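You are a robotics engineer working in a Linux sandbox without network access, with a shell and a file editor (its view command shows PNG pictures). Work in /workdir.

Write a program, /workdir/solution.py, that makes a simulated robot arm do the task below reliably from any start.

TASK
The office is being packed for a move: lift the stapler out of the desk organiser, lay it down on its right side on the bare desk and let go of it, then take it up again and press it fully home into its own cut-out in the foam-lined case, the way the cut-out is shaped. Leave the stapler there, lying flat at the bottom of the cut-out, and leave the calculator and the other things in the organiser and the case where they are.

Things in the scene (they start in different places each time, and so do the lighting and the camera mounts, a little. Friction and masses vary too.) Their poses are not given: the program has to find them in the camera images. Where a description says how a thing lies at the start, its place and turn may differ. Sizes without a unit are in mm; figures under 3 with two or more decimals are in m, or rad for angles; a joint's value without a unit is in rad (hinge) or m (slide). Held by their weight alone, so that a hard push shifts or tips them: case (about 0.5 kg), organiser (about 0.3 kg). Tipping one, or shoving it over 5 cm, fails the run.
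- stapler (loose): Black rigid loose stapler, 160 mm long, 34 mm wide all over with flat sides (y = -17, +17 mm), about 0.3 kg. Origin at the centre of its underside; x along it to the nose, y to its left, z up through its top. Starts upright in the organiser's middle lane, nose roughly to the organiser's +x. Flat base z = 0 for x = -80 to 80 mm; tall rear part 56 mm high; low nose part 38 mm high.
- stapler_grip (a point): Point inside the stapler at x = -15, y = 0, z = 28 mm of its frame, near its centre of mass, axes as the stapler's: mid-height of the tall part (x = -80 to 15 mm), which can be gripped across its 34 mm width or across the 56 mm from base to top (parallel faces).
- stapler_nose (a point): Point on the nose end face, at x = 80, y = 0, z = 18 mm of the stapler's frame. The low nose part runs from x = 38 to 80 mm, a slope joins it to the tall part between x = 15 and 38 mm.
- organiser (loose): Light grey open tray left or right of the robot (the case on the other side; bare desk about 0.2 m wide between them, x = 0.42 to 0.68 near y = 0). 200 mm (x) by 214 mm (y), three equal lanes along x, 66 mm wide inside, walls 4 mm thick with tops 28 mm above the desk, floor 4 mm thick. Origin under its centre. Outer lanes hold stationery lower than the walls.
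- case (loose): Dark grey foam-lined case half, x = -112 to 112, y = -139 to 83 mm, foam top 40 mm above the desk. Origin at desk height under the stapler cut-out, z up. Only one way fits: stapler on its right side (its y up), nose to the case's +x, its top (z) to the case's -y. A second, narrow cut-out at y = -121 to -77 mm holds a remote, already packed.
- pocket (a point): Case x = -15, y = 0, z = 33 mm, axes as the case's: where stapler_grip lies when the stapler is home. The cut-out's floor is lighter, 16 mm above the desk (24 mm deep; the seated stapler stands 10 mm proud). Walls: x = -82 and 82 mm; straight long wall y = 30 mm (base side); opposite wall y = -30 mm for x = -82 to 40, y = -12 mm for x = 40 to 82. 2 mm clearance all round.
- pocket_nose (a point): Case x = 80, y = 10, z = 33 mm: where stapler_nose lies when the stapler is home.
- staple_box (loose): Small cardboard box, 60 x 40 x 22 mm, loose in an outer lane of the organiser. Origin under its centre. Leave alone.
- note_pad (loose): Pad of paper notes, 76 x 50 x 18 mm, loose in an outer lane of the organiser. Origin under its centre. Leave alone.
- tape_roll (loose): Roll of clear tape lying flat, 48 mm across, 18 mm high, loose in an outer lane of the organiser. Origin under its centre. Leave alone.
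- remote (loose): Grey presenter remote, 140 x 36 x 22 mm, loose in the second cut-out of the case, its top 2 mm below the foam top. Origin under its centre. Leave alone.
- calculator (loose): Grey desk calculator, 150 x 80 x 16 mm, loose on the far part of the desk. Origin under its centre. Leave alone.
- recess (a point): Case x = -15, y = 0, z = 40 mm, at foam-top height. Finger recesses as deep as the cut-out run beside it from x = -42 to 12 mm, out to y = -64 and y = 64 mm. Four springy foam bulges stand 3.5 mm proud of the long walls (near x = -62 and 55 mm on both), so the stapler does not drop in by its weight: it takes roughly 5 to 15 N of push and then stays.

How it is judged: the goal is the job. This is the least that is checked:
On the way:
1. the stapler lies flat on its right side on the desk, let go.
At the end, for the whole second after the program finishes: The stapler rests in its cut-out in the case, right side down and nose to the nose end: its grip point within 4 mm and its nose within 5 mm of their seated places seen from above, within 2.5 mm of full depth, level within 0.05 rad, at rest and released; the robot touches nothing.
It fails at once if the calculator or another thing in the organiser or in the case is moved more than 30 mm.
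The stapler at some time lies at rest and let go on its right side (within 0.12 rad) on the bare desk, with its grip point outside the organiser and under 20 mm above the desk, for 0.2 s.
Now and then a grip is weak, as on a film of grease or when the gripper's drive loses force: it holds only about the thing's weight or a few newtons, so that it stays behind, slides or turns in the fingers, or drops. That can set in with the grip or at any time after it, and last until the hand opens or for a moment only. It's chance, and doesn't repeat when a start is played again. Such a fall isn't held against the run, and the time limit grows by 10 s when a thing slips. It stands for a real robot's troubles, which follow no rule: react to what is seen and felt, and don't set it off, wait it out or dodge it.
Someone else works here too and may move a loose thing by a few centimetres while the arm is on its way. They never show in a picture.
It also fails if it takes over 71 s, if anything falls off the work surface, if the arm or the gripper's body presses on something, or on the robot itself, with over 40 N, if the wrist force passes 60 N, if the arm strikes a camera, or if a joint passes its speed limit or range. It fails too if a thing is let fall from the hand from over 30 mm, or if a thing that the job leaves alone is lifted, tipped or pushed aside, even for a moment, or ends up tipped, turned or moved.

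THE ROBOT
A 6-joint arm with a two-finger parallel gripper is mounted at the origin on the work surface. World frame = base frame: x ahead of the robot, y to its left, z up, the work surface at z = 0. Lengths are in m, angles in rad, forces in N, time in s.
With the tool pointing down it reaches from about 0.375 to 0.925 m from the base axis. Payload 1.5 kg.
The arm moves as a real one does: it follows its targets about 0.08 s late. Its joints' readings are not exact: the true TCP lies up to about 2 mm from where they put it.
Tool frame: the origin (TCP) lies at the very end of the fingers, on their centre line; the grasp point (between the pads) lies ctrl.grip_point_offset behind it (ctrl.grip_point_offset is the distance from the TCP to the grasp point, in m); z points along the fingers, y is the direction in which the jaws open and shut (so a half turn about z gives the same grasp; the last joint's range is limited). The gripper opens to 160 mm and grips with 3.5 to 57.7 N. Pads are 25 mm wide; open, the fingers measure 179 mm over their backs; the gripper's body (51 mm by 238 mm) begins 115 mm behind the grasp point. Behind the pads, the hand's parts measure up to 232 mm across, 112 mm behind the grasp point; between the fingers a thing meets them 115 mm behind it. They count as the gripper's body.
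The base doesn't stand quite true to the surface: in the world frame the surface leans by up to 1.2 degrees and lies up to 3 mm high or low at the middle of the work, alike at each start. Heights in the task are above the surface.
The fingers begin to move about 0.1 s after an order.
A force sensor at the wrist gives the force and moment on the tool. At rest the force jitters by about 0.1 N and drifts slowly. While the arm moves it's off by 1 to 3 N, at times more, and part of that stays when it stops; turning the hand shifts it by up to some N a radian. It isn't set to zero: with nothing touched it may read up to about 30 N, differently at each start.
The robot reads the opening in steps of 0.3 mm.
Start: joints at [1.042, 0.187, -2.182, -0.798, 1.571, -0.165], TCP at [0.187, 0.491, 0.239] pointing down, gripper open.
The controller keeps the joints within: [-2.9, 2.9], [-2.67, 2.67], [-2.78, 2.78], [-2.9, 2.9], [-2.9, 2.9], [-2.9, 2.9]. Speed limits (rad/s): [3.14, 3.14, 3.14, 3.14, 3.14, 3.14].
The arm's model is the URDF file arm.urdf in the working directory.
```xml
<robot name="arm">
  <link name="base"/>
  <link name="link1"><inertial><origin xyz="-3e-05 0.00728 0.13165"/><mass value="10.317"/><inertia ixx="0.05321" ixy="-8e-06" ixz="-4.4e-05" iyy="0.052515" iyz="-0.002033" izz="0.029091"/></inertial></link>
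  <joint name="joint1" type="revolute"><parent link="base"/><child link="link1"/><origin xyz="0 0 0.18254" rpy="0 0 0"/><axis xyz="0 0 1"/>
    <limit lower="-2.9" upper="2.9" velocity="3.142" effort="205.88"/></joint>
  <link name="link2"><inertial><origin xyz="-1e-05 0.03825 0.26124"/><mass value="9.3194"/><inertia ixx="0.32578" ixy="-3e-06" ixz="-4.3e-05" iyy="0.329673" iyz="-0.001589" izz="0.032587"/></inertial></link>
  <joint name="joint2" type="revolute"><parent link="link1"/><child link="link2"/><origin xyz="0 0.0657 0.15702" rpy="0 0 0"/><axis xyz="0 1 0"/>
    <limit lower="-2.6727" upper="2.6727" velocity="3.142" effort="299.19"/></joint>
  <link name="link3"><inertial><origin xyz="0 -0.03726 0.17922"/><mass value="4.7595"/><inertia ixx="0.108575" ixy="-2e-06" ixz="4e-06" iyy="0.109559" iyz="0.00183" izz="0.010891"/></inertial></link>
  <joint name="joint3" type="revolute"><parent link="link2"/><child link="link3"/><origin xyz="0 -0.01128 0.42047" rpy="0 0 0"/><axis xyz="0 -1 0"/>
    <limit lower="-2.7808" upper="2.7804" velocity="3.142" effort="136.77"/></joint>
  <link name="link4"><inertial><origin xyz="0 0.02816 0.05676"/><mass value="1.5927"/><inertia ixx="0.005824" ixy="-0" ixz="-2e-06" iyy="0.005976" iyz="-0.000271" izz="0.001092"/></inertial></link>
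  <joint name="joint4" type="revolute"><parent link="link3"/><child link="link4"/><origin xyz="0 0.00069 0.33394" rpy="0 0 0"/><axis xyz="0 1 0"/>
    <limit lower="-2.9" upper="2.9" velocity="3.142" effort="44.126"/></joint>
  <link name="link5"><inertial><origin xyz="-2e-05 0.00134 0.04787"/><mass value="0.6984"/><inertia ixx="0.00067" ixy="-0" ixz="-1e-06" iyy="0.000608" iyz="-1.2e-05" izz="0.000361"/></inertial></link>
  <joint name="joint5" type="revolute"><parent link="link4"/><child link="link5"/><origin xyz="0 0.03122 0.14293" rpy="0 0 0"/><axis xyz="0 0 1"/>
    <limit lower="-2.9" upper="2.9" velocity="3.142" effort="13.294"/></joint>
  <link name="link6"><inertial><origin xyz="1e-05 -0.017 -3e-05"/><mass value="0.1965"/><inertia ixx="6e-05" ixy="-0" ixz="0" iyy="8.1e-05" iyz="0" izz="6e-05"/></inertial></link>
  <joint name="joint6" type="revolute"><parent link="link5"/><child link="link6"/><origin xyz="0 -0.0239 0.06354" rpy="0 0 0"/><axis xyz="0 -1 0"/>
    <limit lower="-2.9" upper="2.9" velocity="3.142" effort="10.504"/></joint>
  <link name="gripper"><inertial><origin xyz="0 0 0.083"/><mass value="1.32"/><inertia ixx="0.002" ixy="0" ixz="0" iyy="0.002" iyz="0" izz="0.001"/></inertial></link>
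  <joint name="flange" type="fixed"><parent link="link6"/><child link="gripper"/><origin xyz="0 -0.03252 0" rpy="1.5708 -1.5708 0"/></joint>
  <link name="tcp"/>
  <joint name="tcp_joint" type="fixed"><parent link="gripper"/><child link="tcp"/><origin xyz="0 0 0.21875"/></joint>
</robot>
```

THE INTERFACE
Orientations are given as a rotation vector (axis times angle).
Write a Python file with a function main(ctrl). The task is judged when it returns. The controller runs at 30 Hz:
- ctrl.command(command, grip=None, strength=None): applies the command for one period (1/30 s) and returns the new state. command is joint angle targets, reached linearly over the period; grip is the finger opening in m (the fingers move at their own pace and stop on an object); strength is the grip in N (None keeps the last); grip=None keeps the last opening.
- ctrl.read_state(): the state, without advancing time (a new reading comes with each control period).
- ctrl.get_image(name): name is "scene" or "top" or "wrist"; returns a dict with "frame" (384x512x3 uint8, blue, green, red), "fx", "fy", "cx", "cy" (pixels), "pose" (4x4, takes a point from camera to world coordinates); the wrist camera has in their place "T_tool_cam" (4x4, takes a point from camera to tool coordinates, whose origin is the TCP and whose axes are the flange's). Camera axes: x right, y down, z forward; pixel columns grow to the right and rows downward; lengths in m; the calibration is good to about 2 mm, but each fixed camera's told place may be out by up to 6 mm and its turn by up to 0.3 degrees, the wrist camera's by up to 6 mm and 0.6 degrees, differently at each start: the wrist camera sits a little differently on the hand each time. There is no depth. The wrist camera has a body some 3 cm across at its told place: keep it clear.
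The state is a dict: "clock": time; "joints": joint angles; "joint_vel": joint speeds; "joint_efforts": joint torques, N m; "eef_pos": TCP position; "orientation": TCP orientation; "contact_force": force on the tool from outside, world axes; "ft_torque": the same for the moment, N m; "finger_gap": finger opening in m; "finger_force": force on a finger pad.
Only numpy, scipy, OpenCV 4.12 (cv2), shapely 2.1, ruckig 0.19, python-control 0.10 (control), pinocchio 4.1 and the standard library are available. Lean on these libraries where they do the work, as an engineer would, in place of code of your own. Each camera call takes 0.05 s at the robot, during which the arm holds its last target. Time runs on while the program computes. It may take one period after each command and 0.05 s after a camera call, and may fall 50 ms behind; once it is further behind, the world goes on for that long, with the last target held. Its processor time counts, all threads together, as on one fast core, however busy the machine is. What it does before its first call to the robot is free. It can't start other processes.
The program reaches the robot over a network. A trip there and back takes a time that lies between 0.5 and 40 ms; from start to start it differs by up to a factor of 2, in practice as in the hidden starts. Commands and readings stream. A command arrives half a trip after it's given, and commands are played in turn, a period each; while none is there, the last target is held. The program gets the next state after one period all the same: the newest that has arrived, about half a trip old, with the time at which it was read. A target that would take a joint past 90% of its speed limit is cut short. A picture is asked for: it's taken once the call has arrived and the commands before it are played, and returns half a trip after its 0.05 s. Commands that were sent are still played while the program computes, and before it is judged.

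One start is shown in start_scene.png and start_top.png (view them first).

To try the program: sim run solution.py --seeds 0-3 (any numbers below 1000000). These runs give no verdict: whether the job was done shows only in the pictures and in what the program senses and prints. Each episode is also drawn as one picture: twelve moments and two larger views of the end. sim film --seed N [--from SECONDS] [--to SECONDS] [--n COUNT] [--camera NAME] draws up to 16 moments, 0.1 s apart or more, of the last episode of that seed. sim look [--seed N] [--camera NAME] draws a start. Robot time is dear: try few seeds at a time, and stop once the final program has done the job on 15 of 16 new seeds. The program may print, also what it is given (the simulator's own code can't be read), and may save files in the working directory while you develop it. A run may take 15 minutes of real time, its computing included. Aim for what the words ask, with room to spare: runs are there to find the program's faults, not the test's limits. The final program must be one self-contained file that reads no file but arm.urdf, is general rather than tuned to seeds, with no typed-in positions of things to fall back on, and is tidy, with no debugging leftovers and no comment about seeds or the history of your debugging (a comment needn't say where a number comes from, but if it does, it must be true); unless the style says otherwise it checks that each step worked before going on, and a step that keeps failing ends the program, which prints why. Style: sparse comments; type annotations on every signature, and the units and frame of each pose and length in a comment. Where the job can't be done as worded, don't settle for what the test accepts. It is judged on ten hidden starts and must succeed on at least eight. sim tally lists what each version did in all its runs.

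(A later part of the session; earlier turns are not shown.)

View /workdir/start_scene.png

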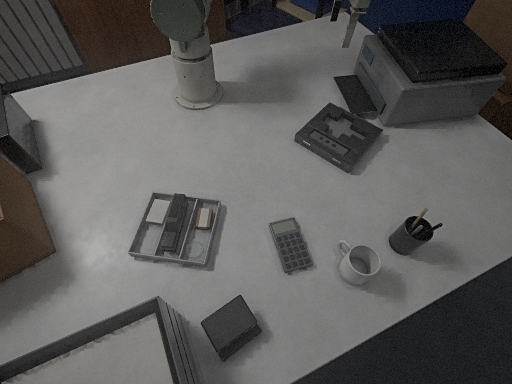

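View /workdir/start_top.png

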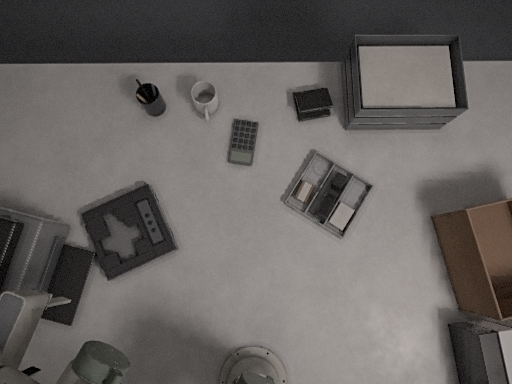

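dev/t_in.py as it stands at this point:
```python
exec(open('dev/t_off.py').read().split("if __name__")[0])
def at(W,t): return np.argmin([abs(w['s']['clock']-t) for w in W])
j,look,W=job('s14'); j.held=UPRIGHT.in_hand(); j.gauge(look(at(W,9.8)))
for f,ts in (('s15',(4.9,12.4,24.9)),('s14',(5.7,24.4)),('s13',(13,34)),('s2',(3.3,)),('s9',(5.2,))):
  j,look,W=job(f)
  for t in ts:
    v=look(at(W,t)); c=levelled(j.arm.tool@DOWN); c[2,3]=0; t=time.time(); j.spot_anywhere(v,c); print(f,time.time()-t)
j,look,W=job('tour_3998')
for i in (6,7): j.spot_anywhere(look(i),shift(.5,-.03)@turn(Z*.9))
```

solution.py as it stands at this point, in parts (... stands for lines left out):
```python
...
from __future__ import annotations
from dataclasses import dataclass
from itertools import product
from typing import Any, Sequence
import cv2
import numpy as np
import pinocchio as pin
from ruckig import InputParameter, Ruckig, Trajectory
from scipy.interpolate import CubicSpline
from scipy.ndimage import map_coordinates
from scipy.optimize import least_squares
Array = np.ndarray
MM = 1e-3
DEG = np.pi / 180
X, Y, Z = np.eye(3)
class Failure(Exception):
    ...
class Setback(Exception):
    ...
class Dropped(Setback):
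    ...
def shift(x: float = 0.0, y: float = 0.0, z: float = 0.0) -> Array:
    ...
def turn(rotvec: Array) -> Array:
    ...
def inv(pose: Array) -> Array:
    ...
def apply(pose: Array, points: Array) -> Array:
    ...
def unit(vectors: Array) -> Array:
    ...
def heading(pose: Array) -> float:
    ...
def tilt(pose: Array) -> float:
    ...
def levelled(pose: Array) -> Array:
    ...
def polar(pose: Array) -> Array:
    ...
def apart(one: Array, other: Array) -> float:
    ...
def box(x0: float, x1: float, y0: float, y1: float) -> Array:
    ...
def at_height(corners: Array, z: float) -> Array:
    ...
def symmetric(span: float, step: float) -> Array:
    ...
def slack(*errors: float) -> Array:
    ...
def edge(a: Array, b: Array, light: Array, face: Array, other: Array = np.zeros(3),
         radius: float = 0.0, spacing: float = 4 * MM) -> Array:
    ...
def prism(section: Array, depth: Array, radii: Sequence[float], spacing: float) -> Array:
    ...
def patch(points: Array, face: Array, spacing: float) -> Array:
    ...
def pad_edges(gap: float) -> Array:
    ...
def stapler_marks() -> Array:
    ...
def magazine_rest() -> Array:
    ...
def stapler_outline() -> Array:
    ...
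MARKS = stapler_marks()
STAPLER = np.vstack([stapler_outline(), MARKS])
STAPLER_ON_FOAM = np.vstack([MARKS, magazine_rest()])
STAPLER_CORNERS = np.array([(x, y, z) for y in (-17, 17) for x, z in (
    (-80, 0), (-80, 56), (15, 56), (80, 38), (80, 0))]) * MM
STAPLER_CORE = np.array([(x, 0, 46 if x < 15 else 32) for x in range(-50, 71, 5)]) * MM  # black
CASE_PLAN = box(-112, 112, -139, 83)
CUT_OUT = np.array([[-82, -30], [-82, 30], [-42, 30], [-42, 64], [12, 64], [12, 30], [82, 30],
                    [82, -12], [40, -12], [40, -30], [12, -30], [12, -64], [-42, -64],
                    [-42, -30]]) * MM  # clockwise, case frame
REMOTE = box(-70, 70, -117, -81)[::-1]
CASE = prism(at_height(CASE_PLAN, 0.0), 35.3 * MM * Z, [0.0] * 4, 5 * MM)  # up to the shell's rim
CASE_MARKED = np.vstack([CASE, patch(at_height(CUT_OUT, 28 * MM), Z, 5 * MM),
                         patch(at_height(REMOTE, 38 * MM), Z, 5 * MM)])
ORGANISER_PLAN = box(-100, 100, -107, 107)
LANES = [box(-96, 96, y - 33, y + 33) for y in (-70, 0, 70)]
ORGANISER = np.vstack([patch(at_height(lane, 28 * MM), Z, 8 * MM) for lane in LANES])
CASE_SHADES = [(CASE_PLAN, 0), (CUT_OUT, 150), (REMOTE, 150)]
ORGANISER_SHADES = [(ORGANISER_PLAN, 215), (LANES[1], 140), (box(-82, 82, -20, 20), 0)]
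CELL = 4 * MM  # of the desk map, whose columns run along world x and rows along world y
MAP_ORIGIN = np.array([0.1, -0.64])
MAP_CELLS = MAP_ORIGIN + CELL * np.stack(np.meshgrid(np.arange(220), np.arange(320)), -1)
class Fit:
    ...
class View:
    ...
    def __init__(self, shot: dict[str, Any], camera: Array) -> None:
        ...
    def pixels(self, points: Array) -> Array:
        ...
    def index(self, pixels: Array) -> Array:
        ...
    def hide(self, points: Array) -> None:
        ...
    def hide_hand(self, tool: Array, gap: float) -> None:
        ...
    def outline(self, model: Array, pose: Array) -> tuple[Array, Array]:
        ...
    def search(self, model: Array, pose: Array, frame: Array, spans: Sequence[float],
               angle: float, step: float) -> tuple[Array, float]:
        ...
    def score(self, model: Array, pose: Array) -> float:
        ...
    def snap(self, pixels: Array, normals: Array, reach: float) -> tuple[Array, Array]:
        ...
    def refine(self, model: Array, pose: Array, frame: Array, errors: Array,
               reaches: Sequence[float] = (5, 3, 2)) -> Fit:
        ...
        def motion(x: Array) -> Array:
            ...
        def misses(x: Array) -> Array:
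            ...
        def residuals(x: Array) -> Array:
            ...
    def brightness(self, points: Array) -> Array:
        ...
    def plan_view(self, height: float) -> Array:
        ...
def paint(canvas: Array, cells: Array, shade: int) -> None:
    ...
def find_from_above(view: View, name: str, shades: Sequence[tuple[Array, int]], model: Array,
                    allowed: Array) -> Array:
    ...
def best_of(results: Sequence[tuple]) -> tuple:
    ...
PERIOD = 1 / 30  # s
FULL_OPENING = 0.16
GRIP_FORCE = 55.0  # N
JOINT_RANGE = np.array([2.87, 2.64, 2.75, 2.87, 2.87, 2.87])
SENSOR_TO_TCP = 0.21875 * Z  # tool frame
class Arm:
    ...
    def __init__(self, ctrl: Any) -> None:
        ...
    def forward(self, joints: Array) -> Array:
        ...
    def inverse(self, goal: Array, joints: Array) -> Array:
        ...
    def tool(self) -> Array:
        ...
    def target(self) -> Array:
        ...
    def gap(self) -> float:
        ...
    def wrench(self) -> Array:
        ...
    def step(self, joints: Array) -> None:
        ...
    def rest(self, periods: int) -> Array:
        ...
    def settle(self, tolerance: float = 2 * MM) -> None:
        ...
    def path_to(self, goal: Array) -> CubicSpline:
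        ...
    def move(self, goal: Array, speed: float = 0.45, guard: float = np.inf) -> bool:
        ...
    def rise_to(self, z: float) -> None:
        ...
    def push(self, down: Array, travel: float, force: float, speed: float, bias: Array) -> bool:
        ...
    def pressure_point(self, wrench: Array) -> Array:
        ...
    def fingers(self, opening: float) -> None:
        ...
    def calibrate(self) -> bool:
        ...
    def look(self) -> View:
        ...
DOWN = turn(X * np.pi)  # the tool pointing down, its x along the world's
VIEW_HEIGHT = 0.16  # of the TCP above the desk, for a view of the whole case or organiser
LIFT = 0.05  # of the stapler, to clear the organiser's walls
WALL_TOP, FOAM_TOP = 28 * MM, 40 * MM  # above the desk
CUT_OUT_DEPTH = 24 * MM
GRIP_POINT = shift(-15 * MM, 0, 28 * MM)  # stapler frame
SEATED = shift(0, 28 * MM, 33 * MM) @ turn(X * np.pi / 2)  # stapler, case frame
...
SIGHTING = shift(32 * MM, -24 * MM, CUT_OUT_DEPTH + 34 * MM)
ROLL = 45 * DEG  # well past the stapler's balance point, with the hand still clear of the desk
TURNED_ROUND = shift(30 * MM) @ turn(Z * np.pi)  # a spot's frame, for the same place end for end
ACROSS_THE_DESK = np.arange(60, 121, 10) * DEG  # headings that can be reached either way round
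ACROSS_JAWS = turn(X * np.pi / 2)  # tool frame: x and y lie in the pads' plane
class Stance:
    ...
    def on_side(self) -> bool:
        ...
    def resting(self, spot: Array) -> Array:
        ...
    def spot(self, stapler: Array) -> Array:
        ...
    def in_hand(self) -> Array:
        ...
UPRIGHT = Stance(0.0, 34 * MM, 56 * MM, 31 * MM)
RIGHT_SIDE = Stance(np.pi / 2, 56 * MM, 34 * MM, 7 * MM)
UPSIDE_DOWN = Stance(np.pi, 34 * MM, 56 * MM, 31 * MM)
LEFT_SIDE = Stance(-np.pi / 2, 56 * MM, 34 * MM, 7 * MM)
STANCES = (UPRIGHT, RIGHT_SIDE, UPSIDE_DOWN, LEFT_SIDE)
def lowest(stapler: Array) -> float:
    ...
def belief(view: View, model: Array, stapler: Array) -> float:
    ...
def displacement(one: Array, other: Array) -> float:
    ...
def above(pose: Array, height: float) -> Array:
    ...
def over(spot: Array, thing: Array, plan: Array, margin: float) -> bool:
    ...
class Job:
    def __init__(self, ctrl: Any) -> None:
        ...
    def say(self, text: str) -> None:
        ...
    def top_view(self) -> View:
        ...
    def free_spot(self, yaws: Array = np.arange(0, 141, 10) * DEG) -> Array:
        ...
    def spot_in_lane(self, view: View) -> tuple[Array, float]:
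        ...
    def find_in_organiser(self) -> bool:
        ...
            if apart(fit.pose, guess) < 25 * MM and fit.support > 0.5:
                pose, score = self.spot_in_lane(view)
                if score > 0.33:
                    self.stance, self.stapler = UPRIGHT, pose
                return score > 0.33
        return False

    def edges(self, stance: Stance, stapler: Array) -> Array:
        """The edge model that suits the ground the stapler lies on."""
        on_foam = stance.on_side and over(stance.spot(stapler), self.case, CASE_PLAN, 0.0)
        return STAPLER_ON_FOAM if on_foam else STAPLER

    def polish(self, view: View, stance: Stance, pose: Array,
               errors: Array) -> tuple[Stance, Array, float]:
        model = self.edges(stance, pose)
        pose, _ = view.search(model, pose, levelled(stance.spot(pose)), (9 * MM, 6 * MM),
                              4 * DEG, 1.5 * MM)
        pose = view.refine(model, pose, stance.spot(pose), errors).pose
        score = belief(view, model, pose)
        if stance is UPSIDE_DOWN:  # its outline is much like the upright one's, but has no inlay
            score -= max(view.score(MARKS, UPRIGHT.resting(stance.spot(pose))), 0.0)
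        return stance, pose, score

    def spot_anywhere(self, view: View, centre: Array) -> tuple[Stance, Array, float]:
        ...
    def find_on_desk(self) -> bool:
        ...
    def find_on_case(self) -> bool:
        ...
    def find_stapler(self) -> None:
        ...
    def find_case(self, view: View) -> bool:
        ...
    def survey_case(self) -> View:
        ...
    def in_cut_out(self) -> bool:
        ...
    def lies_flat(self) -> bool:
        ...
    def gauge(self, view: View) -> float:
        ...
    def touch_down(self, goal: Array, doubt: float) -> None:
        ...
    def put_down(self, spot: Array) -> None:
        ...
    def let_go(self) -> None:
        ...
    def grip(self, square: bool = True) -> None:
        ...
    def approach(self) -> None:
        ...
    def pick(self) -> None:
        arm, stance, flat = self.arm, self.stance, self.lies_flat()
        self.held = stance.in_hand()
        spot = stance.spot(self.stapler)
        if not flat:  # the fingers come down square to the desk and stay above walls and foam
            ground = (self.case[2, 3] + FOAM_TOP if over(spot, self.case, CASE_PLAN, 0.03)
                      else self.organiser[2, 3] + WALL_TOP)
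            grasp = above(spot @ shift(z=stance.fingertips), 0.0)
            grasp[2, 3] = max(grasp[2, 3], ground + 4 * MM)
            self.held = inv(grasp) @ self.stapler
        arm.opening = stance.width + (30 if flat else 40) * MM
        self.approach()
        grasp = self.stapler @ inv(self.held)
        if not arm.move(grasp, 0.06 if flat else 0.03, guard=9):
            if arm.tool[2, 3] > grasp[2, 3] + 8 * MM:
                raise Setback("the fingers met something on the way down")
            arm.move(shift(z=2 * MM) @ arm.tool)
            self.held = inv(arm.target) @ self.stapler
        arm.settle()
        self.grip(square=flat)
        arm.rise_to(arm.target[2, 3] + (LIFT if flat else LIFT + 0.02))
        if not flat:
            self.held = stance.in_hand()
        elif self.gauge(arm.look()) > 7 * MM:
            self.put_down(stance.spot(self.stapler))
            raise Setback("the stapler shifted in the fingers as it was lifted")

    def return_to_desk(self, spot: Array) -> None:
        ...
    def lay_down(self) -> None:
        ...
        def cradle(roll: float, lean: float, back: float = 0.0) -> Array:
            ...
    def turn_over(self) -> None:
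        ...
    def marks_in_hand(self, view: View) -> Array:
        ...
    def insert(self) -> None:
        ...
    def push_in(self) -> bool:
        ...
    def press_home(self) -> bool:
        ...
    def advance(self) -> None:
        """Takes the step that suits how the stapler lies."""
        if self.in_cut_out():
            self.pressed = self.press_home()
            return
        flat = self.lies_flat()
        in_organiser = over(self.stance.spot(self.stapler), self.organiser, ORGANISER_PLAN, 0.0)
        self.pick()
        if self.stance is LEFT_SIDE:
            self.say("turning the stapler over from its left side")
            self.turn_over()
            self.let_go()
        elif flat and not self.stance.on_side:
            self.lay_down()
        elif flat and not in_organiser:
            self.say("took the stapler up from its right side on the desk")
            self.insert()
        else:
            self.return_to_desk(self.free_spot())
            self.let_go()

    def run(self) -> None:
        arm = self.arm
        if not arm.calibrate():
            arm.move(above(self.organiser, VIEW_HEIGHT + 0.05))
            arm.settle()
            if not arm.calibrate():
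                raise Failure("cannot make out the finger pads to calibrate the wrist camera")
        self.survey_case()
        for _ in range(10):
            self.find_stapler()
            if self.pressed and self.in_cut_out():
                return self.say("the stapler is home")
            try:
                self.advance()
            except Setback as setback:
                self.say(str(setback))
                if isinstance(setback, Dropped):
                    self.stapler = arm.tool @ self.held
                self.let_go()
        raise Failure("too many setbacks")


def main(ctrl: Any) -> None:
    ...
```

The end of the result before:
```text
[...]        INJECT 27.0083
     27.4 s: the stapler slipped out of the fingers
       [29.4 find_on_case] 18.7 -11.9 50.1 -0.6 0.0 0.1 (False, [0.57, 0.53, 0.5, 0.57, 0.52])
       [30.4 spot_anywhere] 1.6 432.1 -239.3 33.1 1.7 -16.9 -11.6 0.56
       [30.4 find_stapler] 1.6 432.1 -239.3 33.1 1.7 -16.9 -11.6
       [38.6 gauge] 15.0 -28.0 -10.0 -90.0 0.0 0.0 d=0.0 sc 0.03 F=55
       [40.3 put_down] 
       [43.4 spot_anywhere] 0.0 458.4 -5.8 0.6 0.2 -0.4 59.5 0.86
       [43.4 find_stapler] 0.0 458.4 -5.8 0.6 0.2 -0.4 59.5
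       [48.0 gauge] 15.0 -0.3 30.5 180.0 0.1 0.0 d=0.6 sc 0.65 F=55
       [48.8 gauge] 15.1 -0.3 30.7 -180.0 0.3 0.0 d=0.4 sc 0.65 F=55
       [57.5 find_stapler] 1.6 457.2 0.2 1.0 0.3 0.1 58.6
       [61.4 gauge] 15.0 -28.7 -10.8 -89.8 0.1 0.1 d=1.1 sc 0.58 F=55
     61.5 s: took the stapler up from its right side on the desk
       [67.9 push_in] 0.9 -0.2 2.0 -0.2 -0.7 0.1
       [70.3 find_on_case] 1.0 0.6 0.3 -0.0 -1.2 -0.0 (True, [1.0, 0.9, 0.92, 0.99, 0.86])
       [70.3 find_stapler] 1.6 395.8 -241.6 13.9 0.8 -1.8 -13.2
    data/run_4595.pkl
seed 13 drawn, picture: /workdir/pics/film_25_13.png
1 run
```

```bash
cd /workdir; python3 - <<'E'
exec(open('dev/ed.py').read())
rep('''        if stance is UPSIDE_DOWN:  # its outline is much like the upright one's, but has no inlay
            score -= max(view.score(MARKS, UPRIGHT.resting(stance.spot(pose))), 0.0)
''','''        if stance is UPSIDE_DOWN:  # a plain dark bar: so is an upright stapler or a lane in shadow
            spot = stance.spot(pose)
            inlay = max(view.score(MARKS, UPRIGHT.resting(spot)), 0.0)
            score = score - inlay if self.on_bare_desk(spot) else 0.0
''')
rep('''    def edges(self''','''    def on_bare_desk(self, spot: Array, margin: float = 0.0) -> bool:
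        return not (over(spot, self.organiser, ORGANISER_PLAN, margin)
                    or over(spot, self.case, CASE_PLAN, margin))

    def edges(self''')
rep('''        arm.opening = stance.width + (30 if flat else 40) * MM
''','''        finger_backs = [spot @ shift(y=side * (stance.width / 2 + 25 * MM)) for side in (-1, 1)]
        hemmed_in = self.on_bare_desk(spot) and not all(self.on_bare_desk(back, 10 * MM)
                                                        for back in finger_backs)
        arm.opening = stance.width + (40 if not flat else 8 if hemmed_in else 30) * MM
''')
rep("0.06 if flat else 0.03","0.045 if flat and not hemmed_in else 0.025")
rep('''        in_organiser = over(self.stance.spot(self.stapler), self.organiser, ORGANISER_PLAN, 0.0)
''','''        on_desk = flat and self.on_bare_desk(self.stance.spot(self.stapler))
''')
rep("elif flat and not in_organiser:","elif on_desk:")
between("        for _ in range(10):\n            self.find_stapler()","def main(",'''        setbacks: list[str] = []
        for _ in range(12):
            self.find_stapler()
            if self.pressed and self.in_cut_out():
                return self.say("the stapler is home")
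            try:
                self.advance()
            except Setback as setback:
                self.say(str(setback))
                if isinstance(setback, Dropped):
                    self.stapler = arm.tool @ self.held
                self.let_go()
                setbacks.append(str(setback))
                if setbacks.count(setbacks[-1]) == 4:
                    raise Failure(f"four times {setback}") from setback
        raise Failure("the stapler would not go home")


''')
save()
E
python3 dev/t_in.py | grep -v calib; awk 'length>100' solution.py; sed -n '/^# The job/,$p' solution.py
```

```text
   [0.0 gauge] 14.2 -0.1 31.4 -180.0 -0.6 -0.1 d=1.5 sc 0.37 F=55
   [0.0 spot_anywhere] 0.0 477.1 -362.4 2.9 1.0 -0.9 -22.6 0.61
s15 2.7997958660125732
   [0.0 spot_anywhere] 3.1 488.8 -195.7 1.2 0.7 -0.4 0.3 0.98
s15 2.2790286540985107
   [0.0 spot_anywhere] 3.1 468.5 -0.9 4.2 0.0 -0.7 60.5 0.95
s15 0.7904143333435059
   [0.0 spot_anywhere] 0.0 502.4 181.5 8.3 0.9 -5.2 19.3 0.64
s14 2.7195723056793213
   [0.0 spot_anywhere] -1.6 339.9 -100.6 -0.0 -0.7 -0.3 110.9 0.90
s14 0.7676920890808105
   [0.0 spot_anywhere] 1.6 517.1 237.7 32.6 0.3 -0.2 -13.6 0.83
s13 2.3218789100646973
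   [0.0 spot_anywhere] 1.6 417.6 -247.2 26.0 -0.1 0.1 -9.9 0.85
s13 2.1638176441192627
   [0.0 spot_anywhere] 0.0 565.4 -205.8 3.4 0.6 0.4 -24.5 0.66
s2 2.529595375061035
   [0.0 spot_anywhere] 1.6 519.8 181.8 30.2 11.4 -1.7 28.7 0.53
s9 2.7565338611602783
   [0.0 spot_anywhere] 0.0 500.5 -31.4 1.3 0.1 -0.4 50.2 0.88
   [0.0 spot_anywhere] 0.0 500.3 -31.4 1.4 0.2 -0.6 50.2 0.84
    return np.array([azimuth, np.hypot(*pose[:2, 3]), pose[2, 3], heading(turn(-Z * azimuth) @ pose)])
        starts = [view.search(CASE, shift(z=rise) @ rough, rough, (6 * MM, 6 * MM), 2.5 * DEG, MM)[0]
# The job

DOWN = turn(X * np.pi)  # the tool pointing down, its x along the world's
VIEW_HEIGHT = 0.16  # of the TCP above the desk, for a view of the whole case or organiser
LIFT = 0.05  # of the stapler, to clear the organiser's walls
WALL_TOP, FOAM_TOP = 28 * MM, 40 * MM  # above the desk
CUT_OUT_DEPTH = 24 * MM
GRIP_POINT = shift(-15 * MM, 0, 28 * MM)  # stapler frame
SEATED = shift(0, 28 * MM, 33 * MM) @ turn(X * np.pi / 2)  # stapler, case frame
# From seated to where the camera sees the case's front and both its sides; case frame.
SIGHTING = shift(32 * MM, -24 * MM, CUT_OUT_DEPTH + 34 * MM)
ROLL = 45 * DEG  # well past the stapler's balance point, with the hand still clear of the desk
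TURNED_ROUND = shift(30 * MM) @ turn(Z * np.pi)  # a spot's frame, for the same place end for end
ACROSS_THE_DESK = np.arange(60, 121, 10) * DEG  # headings that can be reached either way round
ACROSS_JAWS = turn(X * np.pi / 2)  # tool frame: x and y lie in the pads' plane


@dataclass(frozen=True)
class Stance:
    """A way for the stapler to lie, and how it is gripped from above when it does."""
    roll: float  # about the stapler's x
    width: float  # between the fingers
    height: float
    fingertips: float  # height of the TCP above the stapler's underside

    @property
    def on_side(self) -> bool:
        return self.width > self.height

    def resting(self, spot: Array) -> Array:
        """The stapler's pose with its grip point over the origin of a frame on the ground."""
        return spot @ shift(z=self.height / 2) @ turn(X * self.roll) @ inv(GRIP_POINT)

    def spot(self, stapler: Array) -> Array:
        return stapler @ inv(self.resting(np.eye(4)))

    def in_hand(self) -> Array:
        """The stapler's pose in the tool frame."""
        return inv(shift(z=self.fingertips) @ DOWN) @ self.resting(np.eye(4))


UPRIGHT = Stance(0.0, 34 * MM, 56 * MM, 31 * MM)
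RIGHT_SIDE = Stance(np.pi / 2, 56 * MM, 34 * MM, 7 * MM)
UPSIDE_DOWN = Stance(np.pi, 34 * MM, 56 * MM, 31 * MM)
LEFT_SIDE = Stance(-np.pi / 2, 56 * MM, 34 * MM, 7 * MM)
STANCES = (UPRIGHT, RIGHT_SIDE, UPSIDE_DOWN, LEFT_SIDE)


def lowest(stapler: Array) -> float:
    return float(apply(stapler, STAPLER_CORNERS)[:, 2].min())


def belief(view: View, model: Array, stapler: Array) -> float:
    """The edge score of a pose, or zero if the picture is not black there or it is underground."""
    shades = view.brightness(apply(stapler, STAPLER_CORE))
    black = len(shades) > 5 and np.percentile(shades, 70) < 0.6
    return view.score(model, stapler) if black and lowest(stapler) > -12 * MM else 0.0


def displacement(one: Array, other: Array) -> float:
    """How far the stapler's corners are apart in two poses, at most."""
    return float(np.linalg.norm(apply(one - other, STAPLER_CORNERS), axis=1).max())


def above(pose: Array, height: float) -> Array:
    """The tool pointing down at a height over a frame, with that frame's heading."""
    return levelled(pose) @ shift(z=height) @ DOWN


def over(spot: Array, thing: Array, plan: Array, margin: float) -> bool:
    point = (inv(thing) @ spot)[:2, 3]
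    return bool(((point > plan.min(0) - margin) & (point < plan.max(0) + margin)).all())


class Job:
    def __init__(self, ctrl: Any) -> None:
        self.arm = Arm(ctrl)
        self.stance = UPRIGHT
        self.held = np.eye(4)  # stapler, tool frame
        self.aim = np.zeros(2)  # correction learnt by touch, along the case's x and y
        self.surveyed = False  # whether the case's height and tilt are known
        self.pressed = False
        view = self.top_view()
        radius = np.linalg.norm(MAP_CELLS, axis=2)
        allowed = (radius > 0.35) & (radius < 0.9)
        self.case = find_from_above(view, "case", CASE_SHADES, CASE_MARKED, allowed)
        allowed &= np.linalg.norm(MAP_CELLS - self.case[:2, 3], axis=2) > 0.2
        self.organiser = find_from_above(view, "organiser", ORGANISER_SHADES, ORGANISER, allowed)
        if self.organiser[0, 0] < 0:
            self.organiser = self.organiser @ turn(Z * np.pi)
        self.stapler = self.organiser  # where it was last seen or is thought to lie
        soft = cv2.GaussianBlur(view.plan_view(10 * MM), (0, 0), 1.0)
        slope = np.hypot(cv2.Sobel(soft, cv2.CV_32F, 1, 0), cv2.Sobel(soft, cv2.CV_32F, 0, 1)) / 8
        self.bare = (slope < 0.035).astype(np.uint8)  # desk map: 1 where the picture has no edge

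    def say(self, text: str) -> None:
        print(f"{self.arm.state['clock']:5.1f} s: {text}")

    def top_view(self) -> View:
        shot = self.arm.ctrl.get_image("top")
        return View(shot, np.array(shot["pose"]))

    def free_spot(self, yaws: Array = np.arange(0, 141, 10) * DEG) -> Array:
        """A frame on the bare desk with room for the stapler and, on its right, for the hand."""
        case, score = self.top_view().search(CASE_MARKED, self.case, self.case, (0.06, 0.06),
                                             15 * DEG, 4 * MM)
        if score > 0.5 and apart(case, self.case) > 12 * MM:
            self.case = case
        bare = self.bare.copy()
        for pose, plan in ((self.case, CASE_PLAN), (self.organiser, ORGANISER_PLAN)):
            paint(bare, (apply(pose, at_height(plan, 0.0))[:, :2] - MAP_ORIGIN) / CELL, 0)
        room = cv2.distanceTransform(bare, cv2.DIST_L2, 5) * CELL
        needed = np.array([*product(range(-65, 96, 20), (-35, 0, 35)), (0, 60),
                           *product((-30, 30), range(-190, -60, 20))]) * MM  # spot frame
        places = MAP_CELLS[::2, ::2].reshape(-1, 2)
        radius = np.linalg.norm(places, axis=1)
        places = places[(radius > 0.41) & (radius < 0.62) & (np.abs(places[:, 1]) < 0.2)]
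        options = []
        for yaw in yaws:
            points = places[:, None] + needed @ turn(Z * yaw)[:2, :2].T
            cells = ((points - MAP_ORIGIN) / CELL).round().astype(int)
            clearance = room[cells[..., 1], cells[..., 0]].min(1)
            merit = (np.minimum(clearance, 0.06) - 0.004 * abs(yaw - 60 * DEG)
                     - 0.03 * np.linalg.norm(places - [0.5, 0], axis=1)
                     - 0.15 * np.maximum(0.46 - np.linalg.norm(places, axis=1), 0.0))
            leans_inward = np.arctan2(places[:, 1], places[:, 0]) > yaw + 10 * DEG
            k = np.where(leans_inward, -np.inf, merit).argmax()
            options.append((shift(*places[k]) @ turn(Z * yaw), clearance[k], merit[k]))
        spot, clearance, _ = best_of(options)
        if clearance < CELL:
            raise Failure("there is no room on the desk to lay the stapler down")
        return spot

    # Finding things

    def spot_in_lane(self, view: View) -> tuple[Array, float]:
        lane = self.organiser @ shift(z=4 * MM)
        pose, _ = best_of([view.search(STAPLER, lane @ turn(Z * yaw), lane, (24 * MM, 18 * MM),
                                       10 * DEG, 1.5 * MM) for yaw in (0, np.pi)])
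        pose = view.refine(STAPLER, pose, pose, slack(3, 3, 1.5, 0.3, 0.3, 2), (3, 2)).pose
        return pose, belief(view, STAPLER, pose)

    def find_in_organiser(self) -> bool:
        arm = self.arm
        for _ in range(3):
            arm.move(above(self.organiser @ shift(-10 * MM), VIEW_HEIGHT))
            view, guess = arm.look(), levelled(self.organiser)
            pose, _ = view.search(ORGANISER, guess, guess, (0.07, 0.07), 25 * DEG, 4 * MM)
            pose, _ = view.search(ORGANISER, pose, pose, (4 * MM, 4 * MM), 2 * DEG, MM)
            fit = view.refine(ORGANISER, pose, pose, slack(5, 5, 6, 0.8, 0.8, 2))
            self.organiser = fit.pose
            if apart(fit.pose, guess) < 25 * MM and fit.support > 0.5:
                pose, score = self.spot_in_lane(view)
                if score > 0.33:
                    self.stance, self.stapler = UPRIGHT, pose
                return score > 0.33
        return False

    def on_bare_desk(self, spot: Array, margin: float = 0.0) -> bool:
        return not (over(spot, self.organiser, ORGANISER_PLAN, margin)
                    or over(spot, self.case, CASE_PLAN, margin))

    def edges(self, stance: Stance, stapler: Array) -> Array:
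        """The edge model that suits the ground the stapler lies on."""
        on_foam = stance.on_side and over(stance.spot(stapler), self.case, CASE_PLAN, 0.0)
        return STAPLER_ON_FOAM if on_foam else STAPLER

    def polish(self, view: View, stance: Stance, pose: Array,
               errors: Array) -> tuple[Stance, Array, float]:
        model = self.edges(stance, pose)
        pose, _ = view.search(model, pose, levelled(stance.spot(pose)), (9 * MM, 6 * MM),
                              4 * DEG, 1.5 * MM)
        pose = view.refine(model, pose, stance.spot(pose), errors).pose
        score = belief(view, model, pose)
        if stance is UPSIDE_DOWN:  # a plain dark bar: so is an upright stapler or a lane in shadow
            spot = stance.spot(pose)
            inlay = max(view.score(MARKS, UPRIGHT.resting(spot)), 0.0)
            score = score - inlay if self.on_bare_desk(spot) else 0.0
        return stance, pose, score

    def spot_anywhere(self, view: View, centre: Array) -> tuple[Stance, Array, float]:
        """Tries each way the stapler can lie, on each surface near a frame on the desk."""
        grounds = [(0.0, STAPLER)]
        if over(centre, self.organiser, ORGANISER_PLAN, 0.08):
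            grounds += [(WALL_TOP / 2, STAPLER), (WALL_TOP, STAPLER)]
        if over(centre, self.case, CASE_PLAN, 0.08):
            grounds += [(FOAM_TOP / 2, STAPLER), (FOAM_TOP - 5 * MM, STAPLER_ON_FOAM)]
        rough = []
        for stance, (height, model) in product(STANCES, grounds):
            spot = centre @ shift(z=height)
            model, step = (model, 4 * MM) if stance.on_side else (STAPLER, 5 * MM)
            rough.append((stance, *view.search(model, stance.resting(spot), spot, (0.09, 0.09),
                                               45 * DEG, step)))
        rough.sort(key=lambda result: -result[-1])
        loose = slack(5, 5, 10, 4, 5, 3)
        fine = sorted((self.polish(view, stance, pose, loose) for stance, pose, _ in rough[:8]),
                      key=lambda result: -result[-1])
        stance, pose, score = fine[0]
        spot = stance.spot(pose)
        if score > 0.7 and tilt(spot) < 5 * DEG:
            return self.polish(view, stance, stance.resting(levelled(spot)),
                               slack(3, 3, 4, 0.7, 0.7, 2))
        leans = [turn(X * roll * DEG) @ turn(Y * pitch * DEG)
                 for roll, pitch in product((-20, 0, 20), (-12, 0, 12))]
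        return best_of([fine[0]] + [
            self.polish(view, stance, stance.resting(stance.spot(pose) @ lean), loose)
            for (stance, pose, _), lean in product(fine[:2], leans)])

    def find_on_desk(self) -> bool:
        """Looks for the stapler lying as, and about where, it is thought to lie."""
        spot = levelled(self.stance.spot(self.stapler))
        self.arm.move(above(spot @ shift(10 * MM), 0.11))
        view = self.arm.look()
        pose, _ = view.search(STAPLER, self.stance.resting(spot), spot, (0.05, 0.05), 20 * DEG,
                              3.5 * MM)
        _, pose, score = self.polish(view, self.stance, pose, slack(3, 3, 3, 0.7, 0.7, 2))
        if score > 0.6:
            self.stapler = pose
        return score > 0.6

    def find_on_case(self) -> bool:
        """Looks for the stapler on its right side in or over the cut-out."""
        view, fits = self.survey_case(), []
        for rise, pitch in ((0, 0), (12, 0), (24, 0), (14, -10), (14, 10)):  # mm, degrees
            start = self.case @ shift(15 * MM, -10 * MM, rise * MM) @ turn(Y * pitch * DEG) @ SEATED
            pose, _ = view.search(STAPLER_ON_FOAM, start, self.case, (0.04, 0.03), 12 * DEG,
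                                  3 * MM)
            _, pose, score = self.polish(view, RIGHT_SIDE, pose, slack(3, 3, 5, 0.5, 2, 2))
            spot = inv(self.case) @ RIGHT_SIDE.spot(pose)
            in_foam = spot[2, 3] < FOAM_TOP - 15 * MM and apart(spot, shift(-15 * MM)) > 8 * MM
            fits.append((pose, 0.0 if in_foam else score - 0.02 * len(fits)))
        pose, score = best_of(fits)
        if score > 0.6:
            self.stance, self.stapler = RIGHT_SIDE, pose
        return score > 0.6

    def find_stapler(self) -> None:
        """Looks where it is thought to lie, then all around there."""
        self.arm.opening = FULL_OPENING
        spot = levelled(self.stance.spot(self.stapler))
        if self.stance is UPRIGHT and over(spot, self.organiser, LANES[1], 0.0):
            found = self.find_in_organiser()
        elif over(spot, self.case, CUT_OUT, 0.0):
            found = self.find_on_case()
        else:
            found = abs(spot[2, 3]) < 10 * MM and self.find_on_desk()
        if found:
            return
        spot[2, 3] = 0.0
        for aside in (0.0, -0.08, 0.08):
            centre = spot @ shift(y=aside)
            self.arm.move(above(centre, VIEW_HEIGHT + 0.03))
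            stance, pose, score = self.spot_anywhere(self.arm.look(), centre)
            if score > 0.5:
                self.stance, self.stapler = stance, pose
                return
        raise Failure("cannot find the stapler")

    def find_case(self, view: View) -> bool:
        """Updates the case's pose; True if it is well seen and near where it was thought to be."""
        guess = self.case
        if self.surveyed:  # it can only have slid on the desk
            rises, errors = [0.0], slack(3, 3, 0.7, 0.1, 0.1, 1)
            fit = view.refine(CASE, guess, guess, errors, (3, 2))
            if fit.support > 0.85:
                self.case = fit.pose
                return True
        else:
            rises, errors = symmetric(9 * MM, 3 * MM), slack(3, 3, 3, 0.8, 0.8, 1)
        rough, score = view.search(CASE, guess, guess, (0.06, 0.06), 20 * DEG, 4 * MM)
< truncated lines 294-318 >
...l:
        """Whether the stapler lies within the cut-out's walls, where the foam may grip it."""
        spot = inv(self.case) @ RIGHT_SIDE.spot(self.stapler)
        off, sunk = apart(spot, shift(-15 * MM)), FOAM_TOP - spot[2, 3]
        lined_up = off < 3.5 * MM and abs(heading(spot)) < 3 * DEG and sunk > 0
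        deep = off < 8 * MM and tilt(spot) < 6 * DEG and sunk > 15 * MM
        return self.stance is RIGHT_SIDE and (lined_up or deep)

    def lies_flat(self) -> bool:
        """Whether the stapler rests on the desk or on the organiser's floor."""
        spot = self.stance.spot(self.stapler)
        ground = 0.0
        if over(spot, self.organiser, ORGANISER_PLAN, 0.0):
            ground = self.organiser[2, 3] + 4 * MM
        elif over(spot, self.case, CASE_PLAN, 0.0):
            return False
        return spot[2, 3] < ground + 9 * MM and tilt(spot) < 5 * DEG

    # Handling the stapler

    def gauge(self, view: View) -> float:
        """Measures how the stapler sits in the hand; returns how far it has shifted there."""
        tool, before = self.arm.tool, self.held
        errors = slack(2, 0.7, 1.5, 0.3, 1, 0.4)
        near = view.refine(STAPLER, tool @ before, tool, errors)
        fit = near
        if near.support < 0.85:
            pads = tool @ shift(z=-12 * MM)
            pose, _ = view.search(STAPLER, tool @ shift(z=10 * MM) @ before, pads @ ACROSS_JAWS,
                                  (6 * MM, 12 * MM), 28 * DEG, 2 * MM)
            far = view.refine(STAPLER, pose, tool, errors * [1, 1, 2, 1, 2, 1])
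            slid_out = (inv(pads) @ far.pose @ inv(tool @ before) @ pads)[2, 3]
            if (slid_out > -3 * MM and far.support > near.support + 0.12
                    and view.score(MARKS, far.pose) > view.score(MARKS, near.pose)):
                fit = far
        if fit.support > 0.5:
            self.held = inv(tool) @ fit.pose
        return displacement(self.held, before)

    def touch_down(self, goal: Array, doubt: float) -> None:
        """Lowers the tool until the stapler touches, within doubt of the height of goal."""
        arm = self.arm
        if arm.move(shift(z=doubt) @ goal, 0.025, guard=6):
            if not arm.push(-Z, doubt + 25 * MM, 3.5, 0.011, arm.rest(4)):
                raise Failure("did not feel the ground under the stapler")
        arm.rest(3)

    def put_down(self, spot: Array) -> None:
        arm = self.arm
        self.stapler = self.stance.resting(spot)
        goal = self.stapler @ inv(self.held)
        arm.move(shift(z=0.03) @ goal, 0.2)
        self.touch_down(goal, 6 * MM)

    def let_go(self) -> None:
        arm = self.arm
        arm.fingers(arm.opening or arm.gap + 16 * MM)
        arm.rise_to(min(arm.target[2, 3] + 0.06, VIEW_HEIGHT))

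    def grip(self, square: bool = True) -> None:
        """Shuts the fingers; a stapler that is not square to them may be held corner to corner."""
        arm, width = self.arm, self.stance.width
        least, most = (width - 2 * MM, width + 2 * MM) if square else (32 * MM, 68 * MM)
        arm.fingers(0.0)
        if not least < arm.gap < most or arm.state["finger_force"] < GRIP_FORCE / 2:
            raise Setback("the fingers have no firm hold")
        arm.held_width = least

    def approach(self) -> None:
        """Brings the open fingers just over the stapler and makes sure that it is still there."""
        arm, stance = self.arm, self.stance
        clear_above = shift(z=stance.fingertips - stance.height - 18 * MM)
        arm.move(self.stapler @ inv(self.held) @ clear_above)
        view, model = arm.look(), self.edges(stance, self.stapler)
        spot = stance.spot(self.stapler)
        self.stapler = view.refine(model, self.stapler, spot, slack(2, 2, 1, 0.3, 0.3, 1)).pose
        other, _ = view.search(model, self.stapler, spot, (0.03, 0.02), 8 * DEG, 2 * MM)
        score = belief(view, model, self.stapler)
        if score < 0.2 or belief(view, model, other) > score + 0.1:
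            raise Setback("the stapler is no longer where it was seen")

    def pick(self) -> None:
        arm, stance, flat = self.arm, self.stance, self.lies_flat()
        self.held = stance.in_hand()
        spot = stance.spot(self.stapler)
        if not flat:  # the fingers come down square to the desk and stay above walls and foam
            ground = (self.case[2, 3] + FOAM_TOP if over(spot, self.case, CASE_PLAN, 0.03)
                      else self.organiser[2, 3] + WALL_TOP)
            grasp = above(spot @ shift(z=stance.fingertips), 0.0)
            grasp[2, 3] = max(grasp[2, 3], ground + 4 * MM)
            self.held = inv(grasp) @ self.stapler
        finger_backs = [spot @ shift(y=side * (stance.width / 2 + 25 * MM)) for side in (-1, 1)]
        hemmed_in = self.on_bare_desk(spot) and not all(self.on_bare_desk(back, 10 * MM)
                                                        for back in finger_backs)
        arm.opening = stance.width + (40 if not flat else 8 if hemmed_in else 30) * MM
        self.approach()
        grasp = self.stapler @ inv(self.held)
        if not arm.move(grasp, 0.045 if flat and not hemmed_in else 0.025, guard=9):
            if arm.tool[2, 3] > grasp[2, 3] + 8 * MM:
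                raise Setback("the fingers met something on the way down")
            arm.move(shift(z=2 * MM) @ arm.tool)
            self.held = inv(arm.target) @ self.stapler
        arm.settle()
        self.grip(square=flat)
        arm.rise_to(arm.target[2, 3] + (LIFT if flat else LIFT + 0.02))
        if not flat:
            self.held = stance.in_hand()
        elif self.gauge(arm.look()) > 7 * MM:
            self.put_down(stance.spot(self.stapler))
            raise Setback("the stapler shifted in the fingers as it was lifted")

    def return_to_desk(self, spot: Array) -> None:
        """Sets the stapler down on a frame on the bare desk, the way up it is held."""
        arm = self.arm
        arm.move(above(spot, max(arm.target[2, 3], 0.1)), 0.3)
        self.gauge(arm.look())
        self.put_down(spot)

    def lay_down(self) -> None:
        """Leans the standing stapler on an edge of its right side and lowers it on one finger."""
        arm, stance = self.arm, self.stance
        if stance is UPRIGHT:
            spot, facing = self.free_spot(), np.eye(4)
        else:
            spot, facing = self.free_spot(ACROSS_THE_DESK), TURNED_ROUND
        arm.move(stance.resting(spot @ facing @ shift(z=LIFT + 5 * MM)) @ inv(self.held), 0.25)
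        if self.gauge(arm.look()) > 7 * MM:
            self.put_down(spot @ facing)
            raise Setback("the stapler shifted in the fingers as it was carried")
        pivot = spot @ shift(y=28 * MM)
        standing = stance.resting(shift(y=17 * MM) @ facing)  # stapler, pivot frame
        leaning = turn(X * ROLL) @ standing
        arm.move(stance.resting(spot @ facing @ shift(z=22 * MM)) @ inv(self.held))
        arm.move(pivot @ shift(z=16 * MM) @ leaning @ inv(self.held))
        self.touch_down(pivot @ leaning @ inv(self.held), 8 * MM)
        pivot, gap = shift(z=(arm.tool @ self.held @ inv(leaning))[2, 3]) @ pivot, 50 * MM
        self.stance, self.stapler = RIGHT_SIDE, pivot @ turn(X * np.pi / 2) @ standing

        def cradle(roll: float, lean: float, back: float = 0.0) -> Array:
            """The tool with the stapler's top edge resting just behind the lower fingertip."""
            top_edge = apply(turn(X * roll), 56 * MM * Z) - back * Y
            finger = pivot @ shift(*top_edge) @ turn(X * lean) @ DOWN
            return finger @ shift(y=-gap / 2, z=7 * MM) @ facing

        arm.fingers(gap)
        if (arm.move(cradle(58 * DEG, 42 * DEG), 0.06, guard=12)
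                and arm.move(cradle(72 * DEG, 37 * DEG), 0.05, guard=12)):
            arm.move(cradle(72 * DEG, 37 * DEG, 16 * MM), 0.04, guard=12)
        arm.move(shift(z=0.04) @ cradle(72 * DEG, 37 * DEG, 24 * MM))

    def turn_over(self) -> None:
        """Takes the stapler from its left side to its right in two quarter turns, end over end."""
        arm, spot = self.arm, self.free_spot(ACROSS_THE_DESK)
        self.return_to_desk(spot @ TURNED_ROUND)
        quarter = turn(-Y * np.pi / 2)
        centre = levelled(arm.tool @ self.held @ GRIP_POINT)
        slant = turn(Y * np.pi / 4) @ DOWN @ shift(z=arm.ctrl.grip_point_offset)
        # The pads sit off centre, on the side that is or will be uppermost, to clear the desk.
        for offset, rise in ((shift(z=7 * MM), 48 * MM), (shift(7 * MM), -48 * MM)):
            lying = arm.tool @ self.held
            arm.fingers(LEFT_SIDE.width + 20 * MM)
            arm.move(centre @ offset @ slant)
            arm.settle()
            self.held = inv(arm.tool) @ lying
            self.grip()
            lift = shift(z=64 * MM + min(rise, 0.0))
            arm.move(lift @ centre @ offset @ slant)
            arm.move(lift @ centre @ quarter @ offset @ slant)
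            centre = shift(z=rise) @ centre
            self.touch_down(centre @ quarter @ offset @ slant, 6 * MM)
        self.stance, self.stapler = RIGHT_SIDE, RIGHT_SIDE.resting(spot)

    def marks_in_hand(self, view: View) -> Array:
        """Pose (tool frame) from the steel parts alone, which show against any background."""
        tool = self.arm.tool
        return inv(tool) @ view.refine(MARKS, tool @ self.held, tool,
                                       slack(4, 1, 0.1, 0.01, 0.01, 0.5), (8, 4, 2)).pose

    def insert(self) -> None:
        """Carries the stapler to the case, pushes it into the cut-out and lets go."""
        arm = self.arm
        reference = self.marks_in_hand(arm.look())
        arm.rise_to(arm.target[2, 3] + self.case[2, 3] + FOAM_TOP + 30 * MM
                    - lowest(arm.target @ self.held))
        for _ in range(6):
            hover = levelled(self.case) @ SIGHTING @ SEATED
            arm.move(hover @ inv(self.held), 0.3)
            view = arm.look()
            if displacement(self.marks_in_hand(view), reference) > 2.2 * MM:
                self.return_to_desk(self.free_spot())
                raise Setback("the stapler shifted in the fingers on the way to the case")
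            view.hide(apply(arm.tool @ self.held, STAPLER_CORNERS))
            if self.find_case(view) and self.push_in():
                self.stapler = self.case @ SEATED
                return self.let_go()
        raise Failure("cannot line the stapler up with the cut-out")

    def push_in(self) -> bool:
        """False if the stapler catches on the foam's top; it is then lifted clear again."""
        arm, down = self.arm, -self.case[:3, 2]
        seated = self.case @ shift(*self.aim) @ SEATED @ inv(self.held)
        start = shift(*-down * (CUT_OUT_DEPTH + 5 * MM)) @ seated
        arm.move(shift(*-down * 9 * MM) @ start, 0.2)
        if not arm.move(start, 0.04, guard=7):
            self.say("the stapler met the foam too soon")
            arm.move(shift(*-down * 20 * MM) @ start)
            return False
        arm.settle(0.5 * MM)
        bias = arm.rest(2)
        if arm.push(down, 12 * MM, 4.0, 0.012, bias):
            depth = CUT_OUT_DEPTH - (seated - arm.tool)[:3, 3] @ down
            if depth < 2.5 * MM:
                x, y = arm.pressure_point(arm.rest(3) - bias)
                self.aim[0] -= np.sign(x) * 2 * MM * (abs(x) > 45 * MM)
                self.aim[1] += np.sign(y) * 1.5 * MM * (abs(y) > 20 * MM or abs(x) <= 45 * MM)
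                self.say("the stapler caught on the edge of the cut-out")
                arm.move(shift(*-down * 20 * MM) @ start)
                return False
        if not arm.push(down, (seated - arm.target)[:3, 3] @ down - MM, 24.0, 0.016, bias):
            arm.push(down, 10 * MM, 22.0, 0.006, bias)
        return True

    def press_home(self) -> bool:
        """Presses both ends down with the shut fingertips; True if both are at full depth."""
        arm, down = self.arm, -self.case[:3, 2]
        top = FOAM_TOP + 10 * MM  # of the seated stapler
        proud = max(apply(inv(self.case) @ self.stapler, STAPLER_CORNERS)[:, 2].max() - top, 0.0)
        points = [(-50 * MM, 0.0), (50 * MM, 9 * MM)]  # case frame, between the bulges
        if proud > 5 * MM:
            points.insert(0, (0.0, 4 * MM))
        arm.opening, heights = 0.0, []
        for x, y in points:
            home = self.case @ shift(x, y, top) @ DOWN
            clear = shift(*-down * (proud + 12 * MM)) @ home
            arm.move(clear)
            bias = arm.rest(3)
            arm.move(shift(*down * 8 * MM) @ clear, 0.04, guard=8)
            arm.push(down, proud + 20 * MM, 22.0, 0.008, bias)
            arm.rest(3)
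            heights.append((home - arm.tool)[:3, 3] @ down)
            proud = min(proud, 3 * max(heights[-1], 0.0) + 4 * MM)
            arm.move(shift(*-down * (proud + 12 * MM)) @ home)
        ends = np.array(heights[-2:])
        self.say(f"pressed: the ends stand {(ends / MM).round(1)} mm above home")
        return bool(np.abs(ends).max() < 2 * MM)

    # The sequence

    def advance(self) -> None:
        """Takes the step that suits how the stapler lies."""
        if self.in_cut_out():
            self.pressed = self.press_home()
            return
        flat = self.lies_flat()
        on_desk = flat and self.on_bare_desk(self.stance.spot(self.stapler))
        self.pick()
        if self.stance is LEFT_SIDE:
            self.say("turning the stapler over from its left side")
            self.turn_over()
            self.let_go()
        elif flat and not self.stance.on_side:
            self.lay_down()
        elif on_desk:
            self.say("took the stapler up from its right side on the desk")
            self.insert()
        else:
            self.return_to_desk(self.free_spot())
            self.let_go()

    def run(self) -> None:
        arm = self.arm
        if not arm.calibrate():
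            arm.move(above(self.organiser, VIEW_HEIGHT + 0.05))
            arm.settle()
            if not arm.calibrate():
                raise Failure("cannot make out the finger pads to calibrate the wrist camera")
        self.survey_case()
        setbacks: list[str] = []
        for _ in range(12):
            self.find_stapler()
            if self.pressed and self.in_cut_out():
                return self.say("the stapler is home")
            try:
                self.advance()
            except Setback as setback:
                self.say(str(setback))
                if isinstance(setback, Dropped):
                    self.stapler = arm.tool @ self.held
                self.let_go()
                setbacks.append(str(setback))
                if setbacks.count(setbacks[-1]) == 4:
                    raise Failure(f"four times {setback}") from setback
        raise Failure("the stapler would not go home")


def main(ctrl: Any) -> None:
    try:
        Job(ctrl).run()
    except Failure as failure:
        print(f"stopped: {failure}")
```

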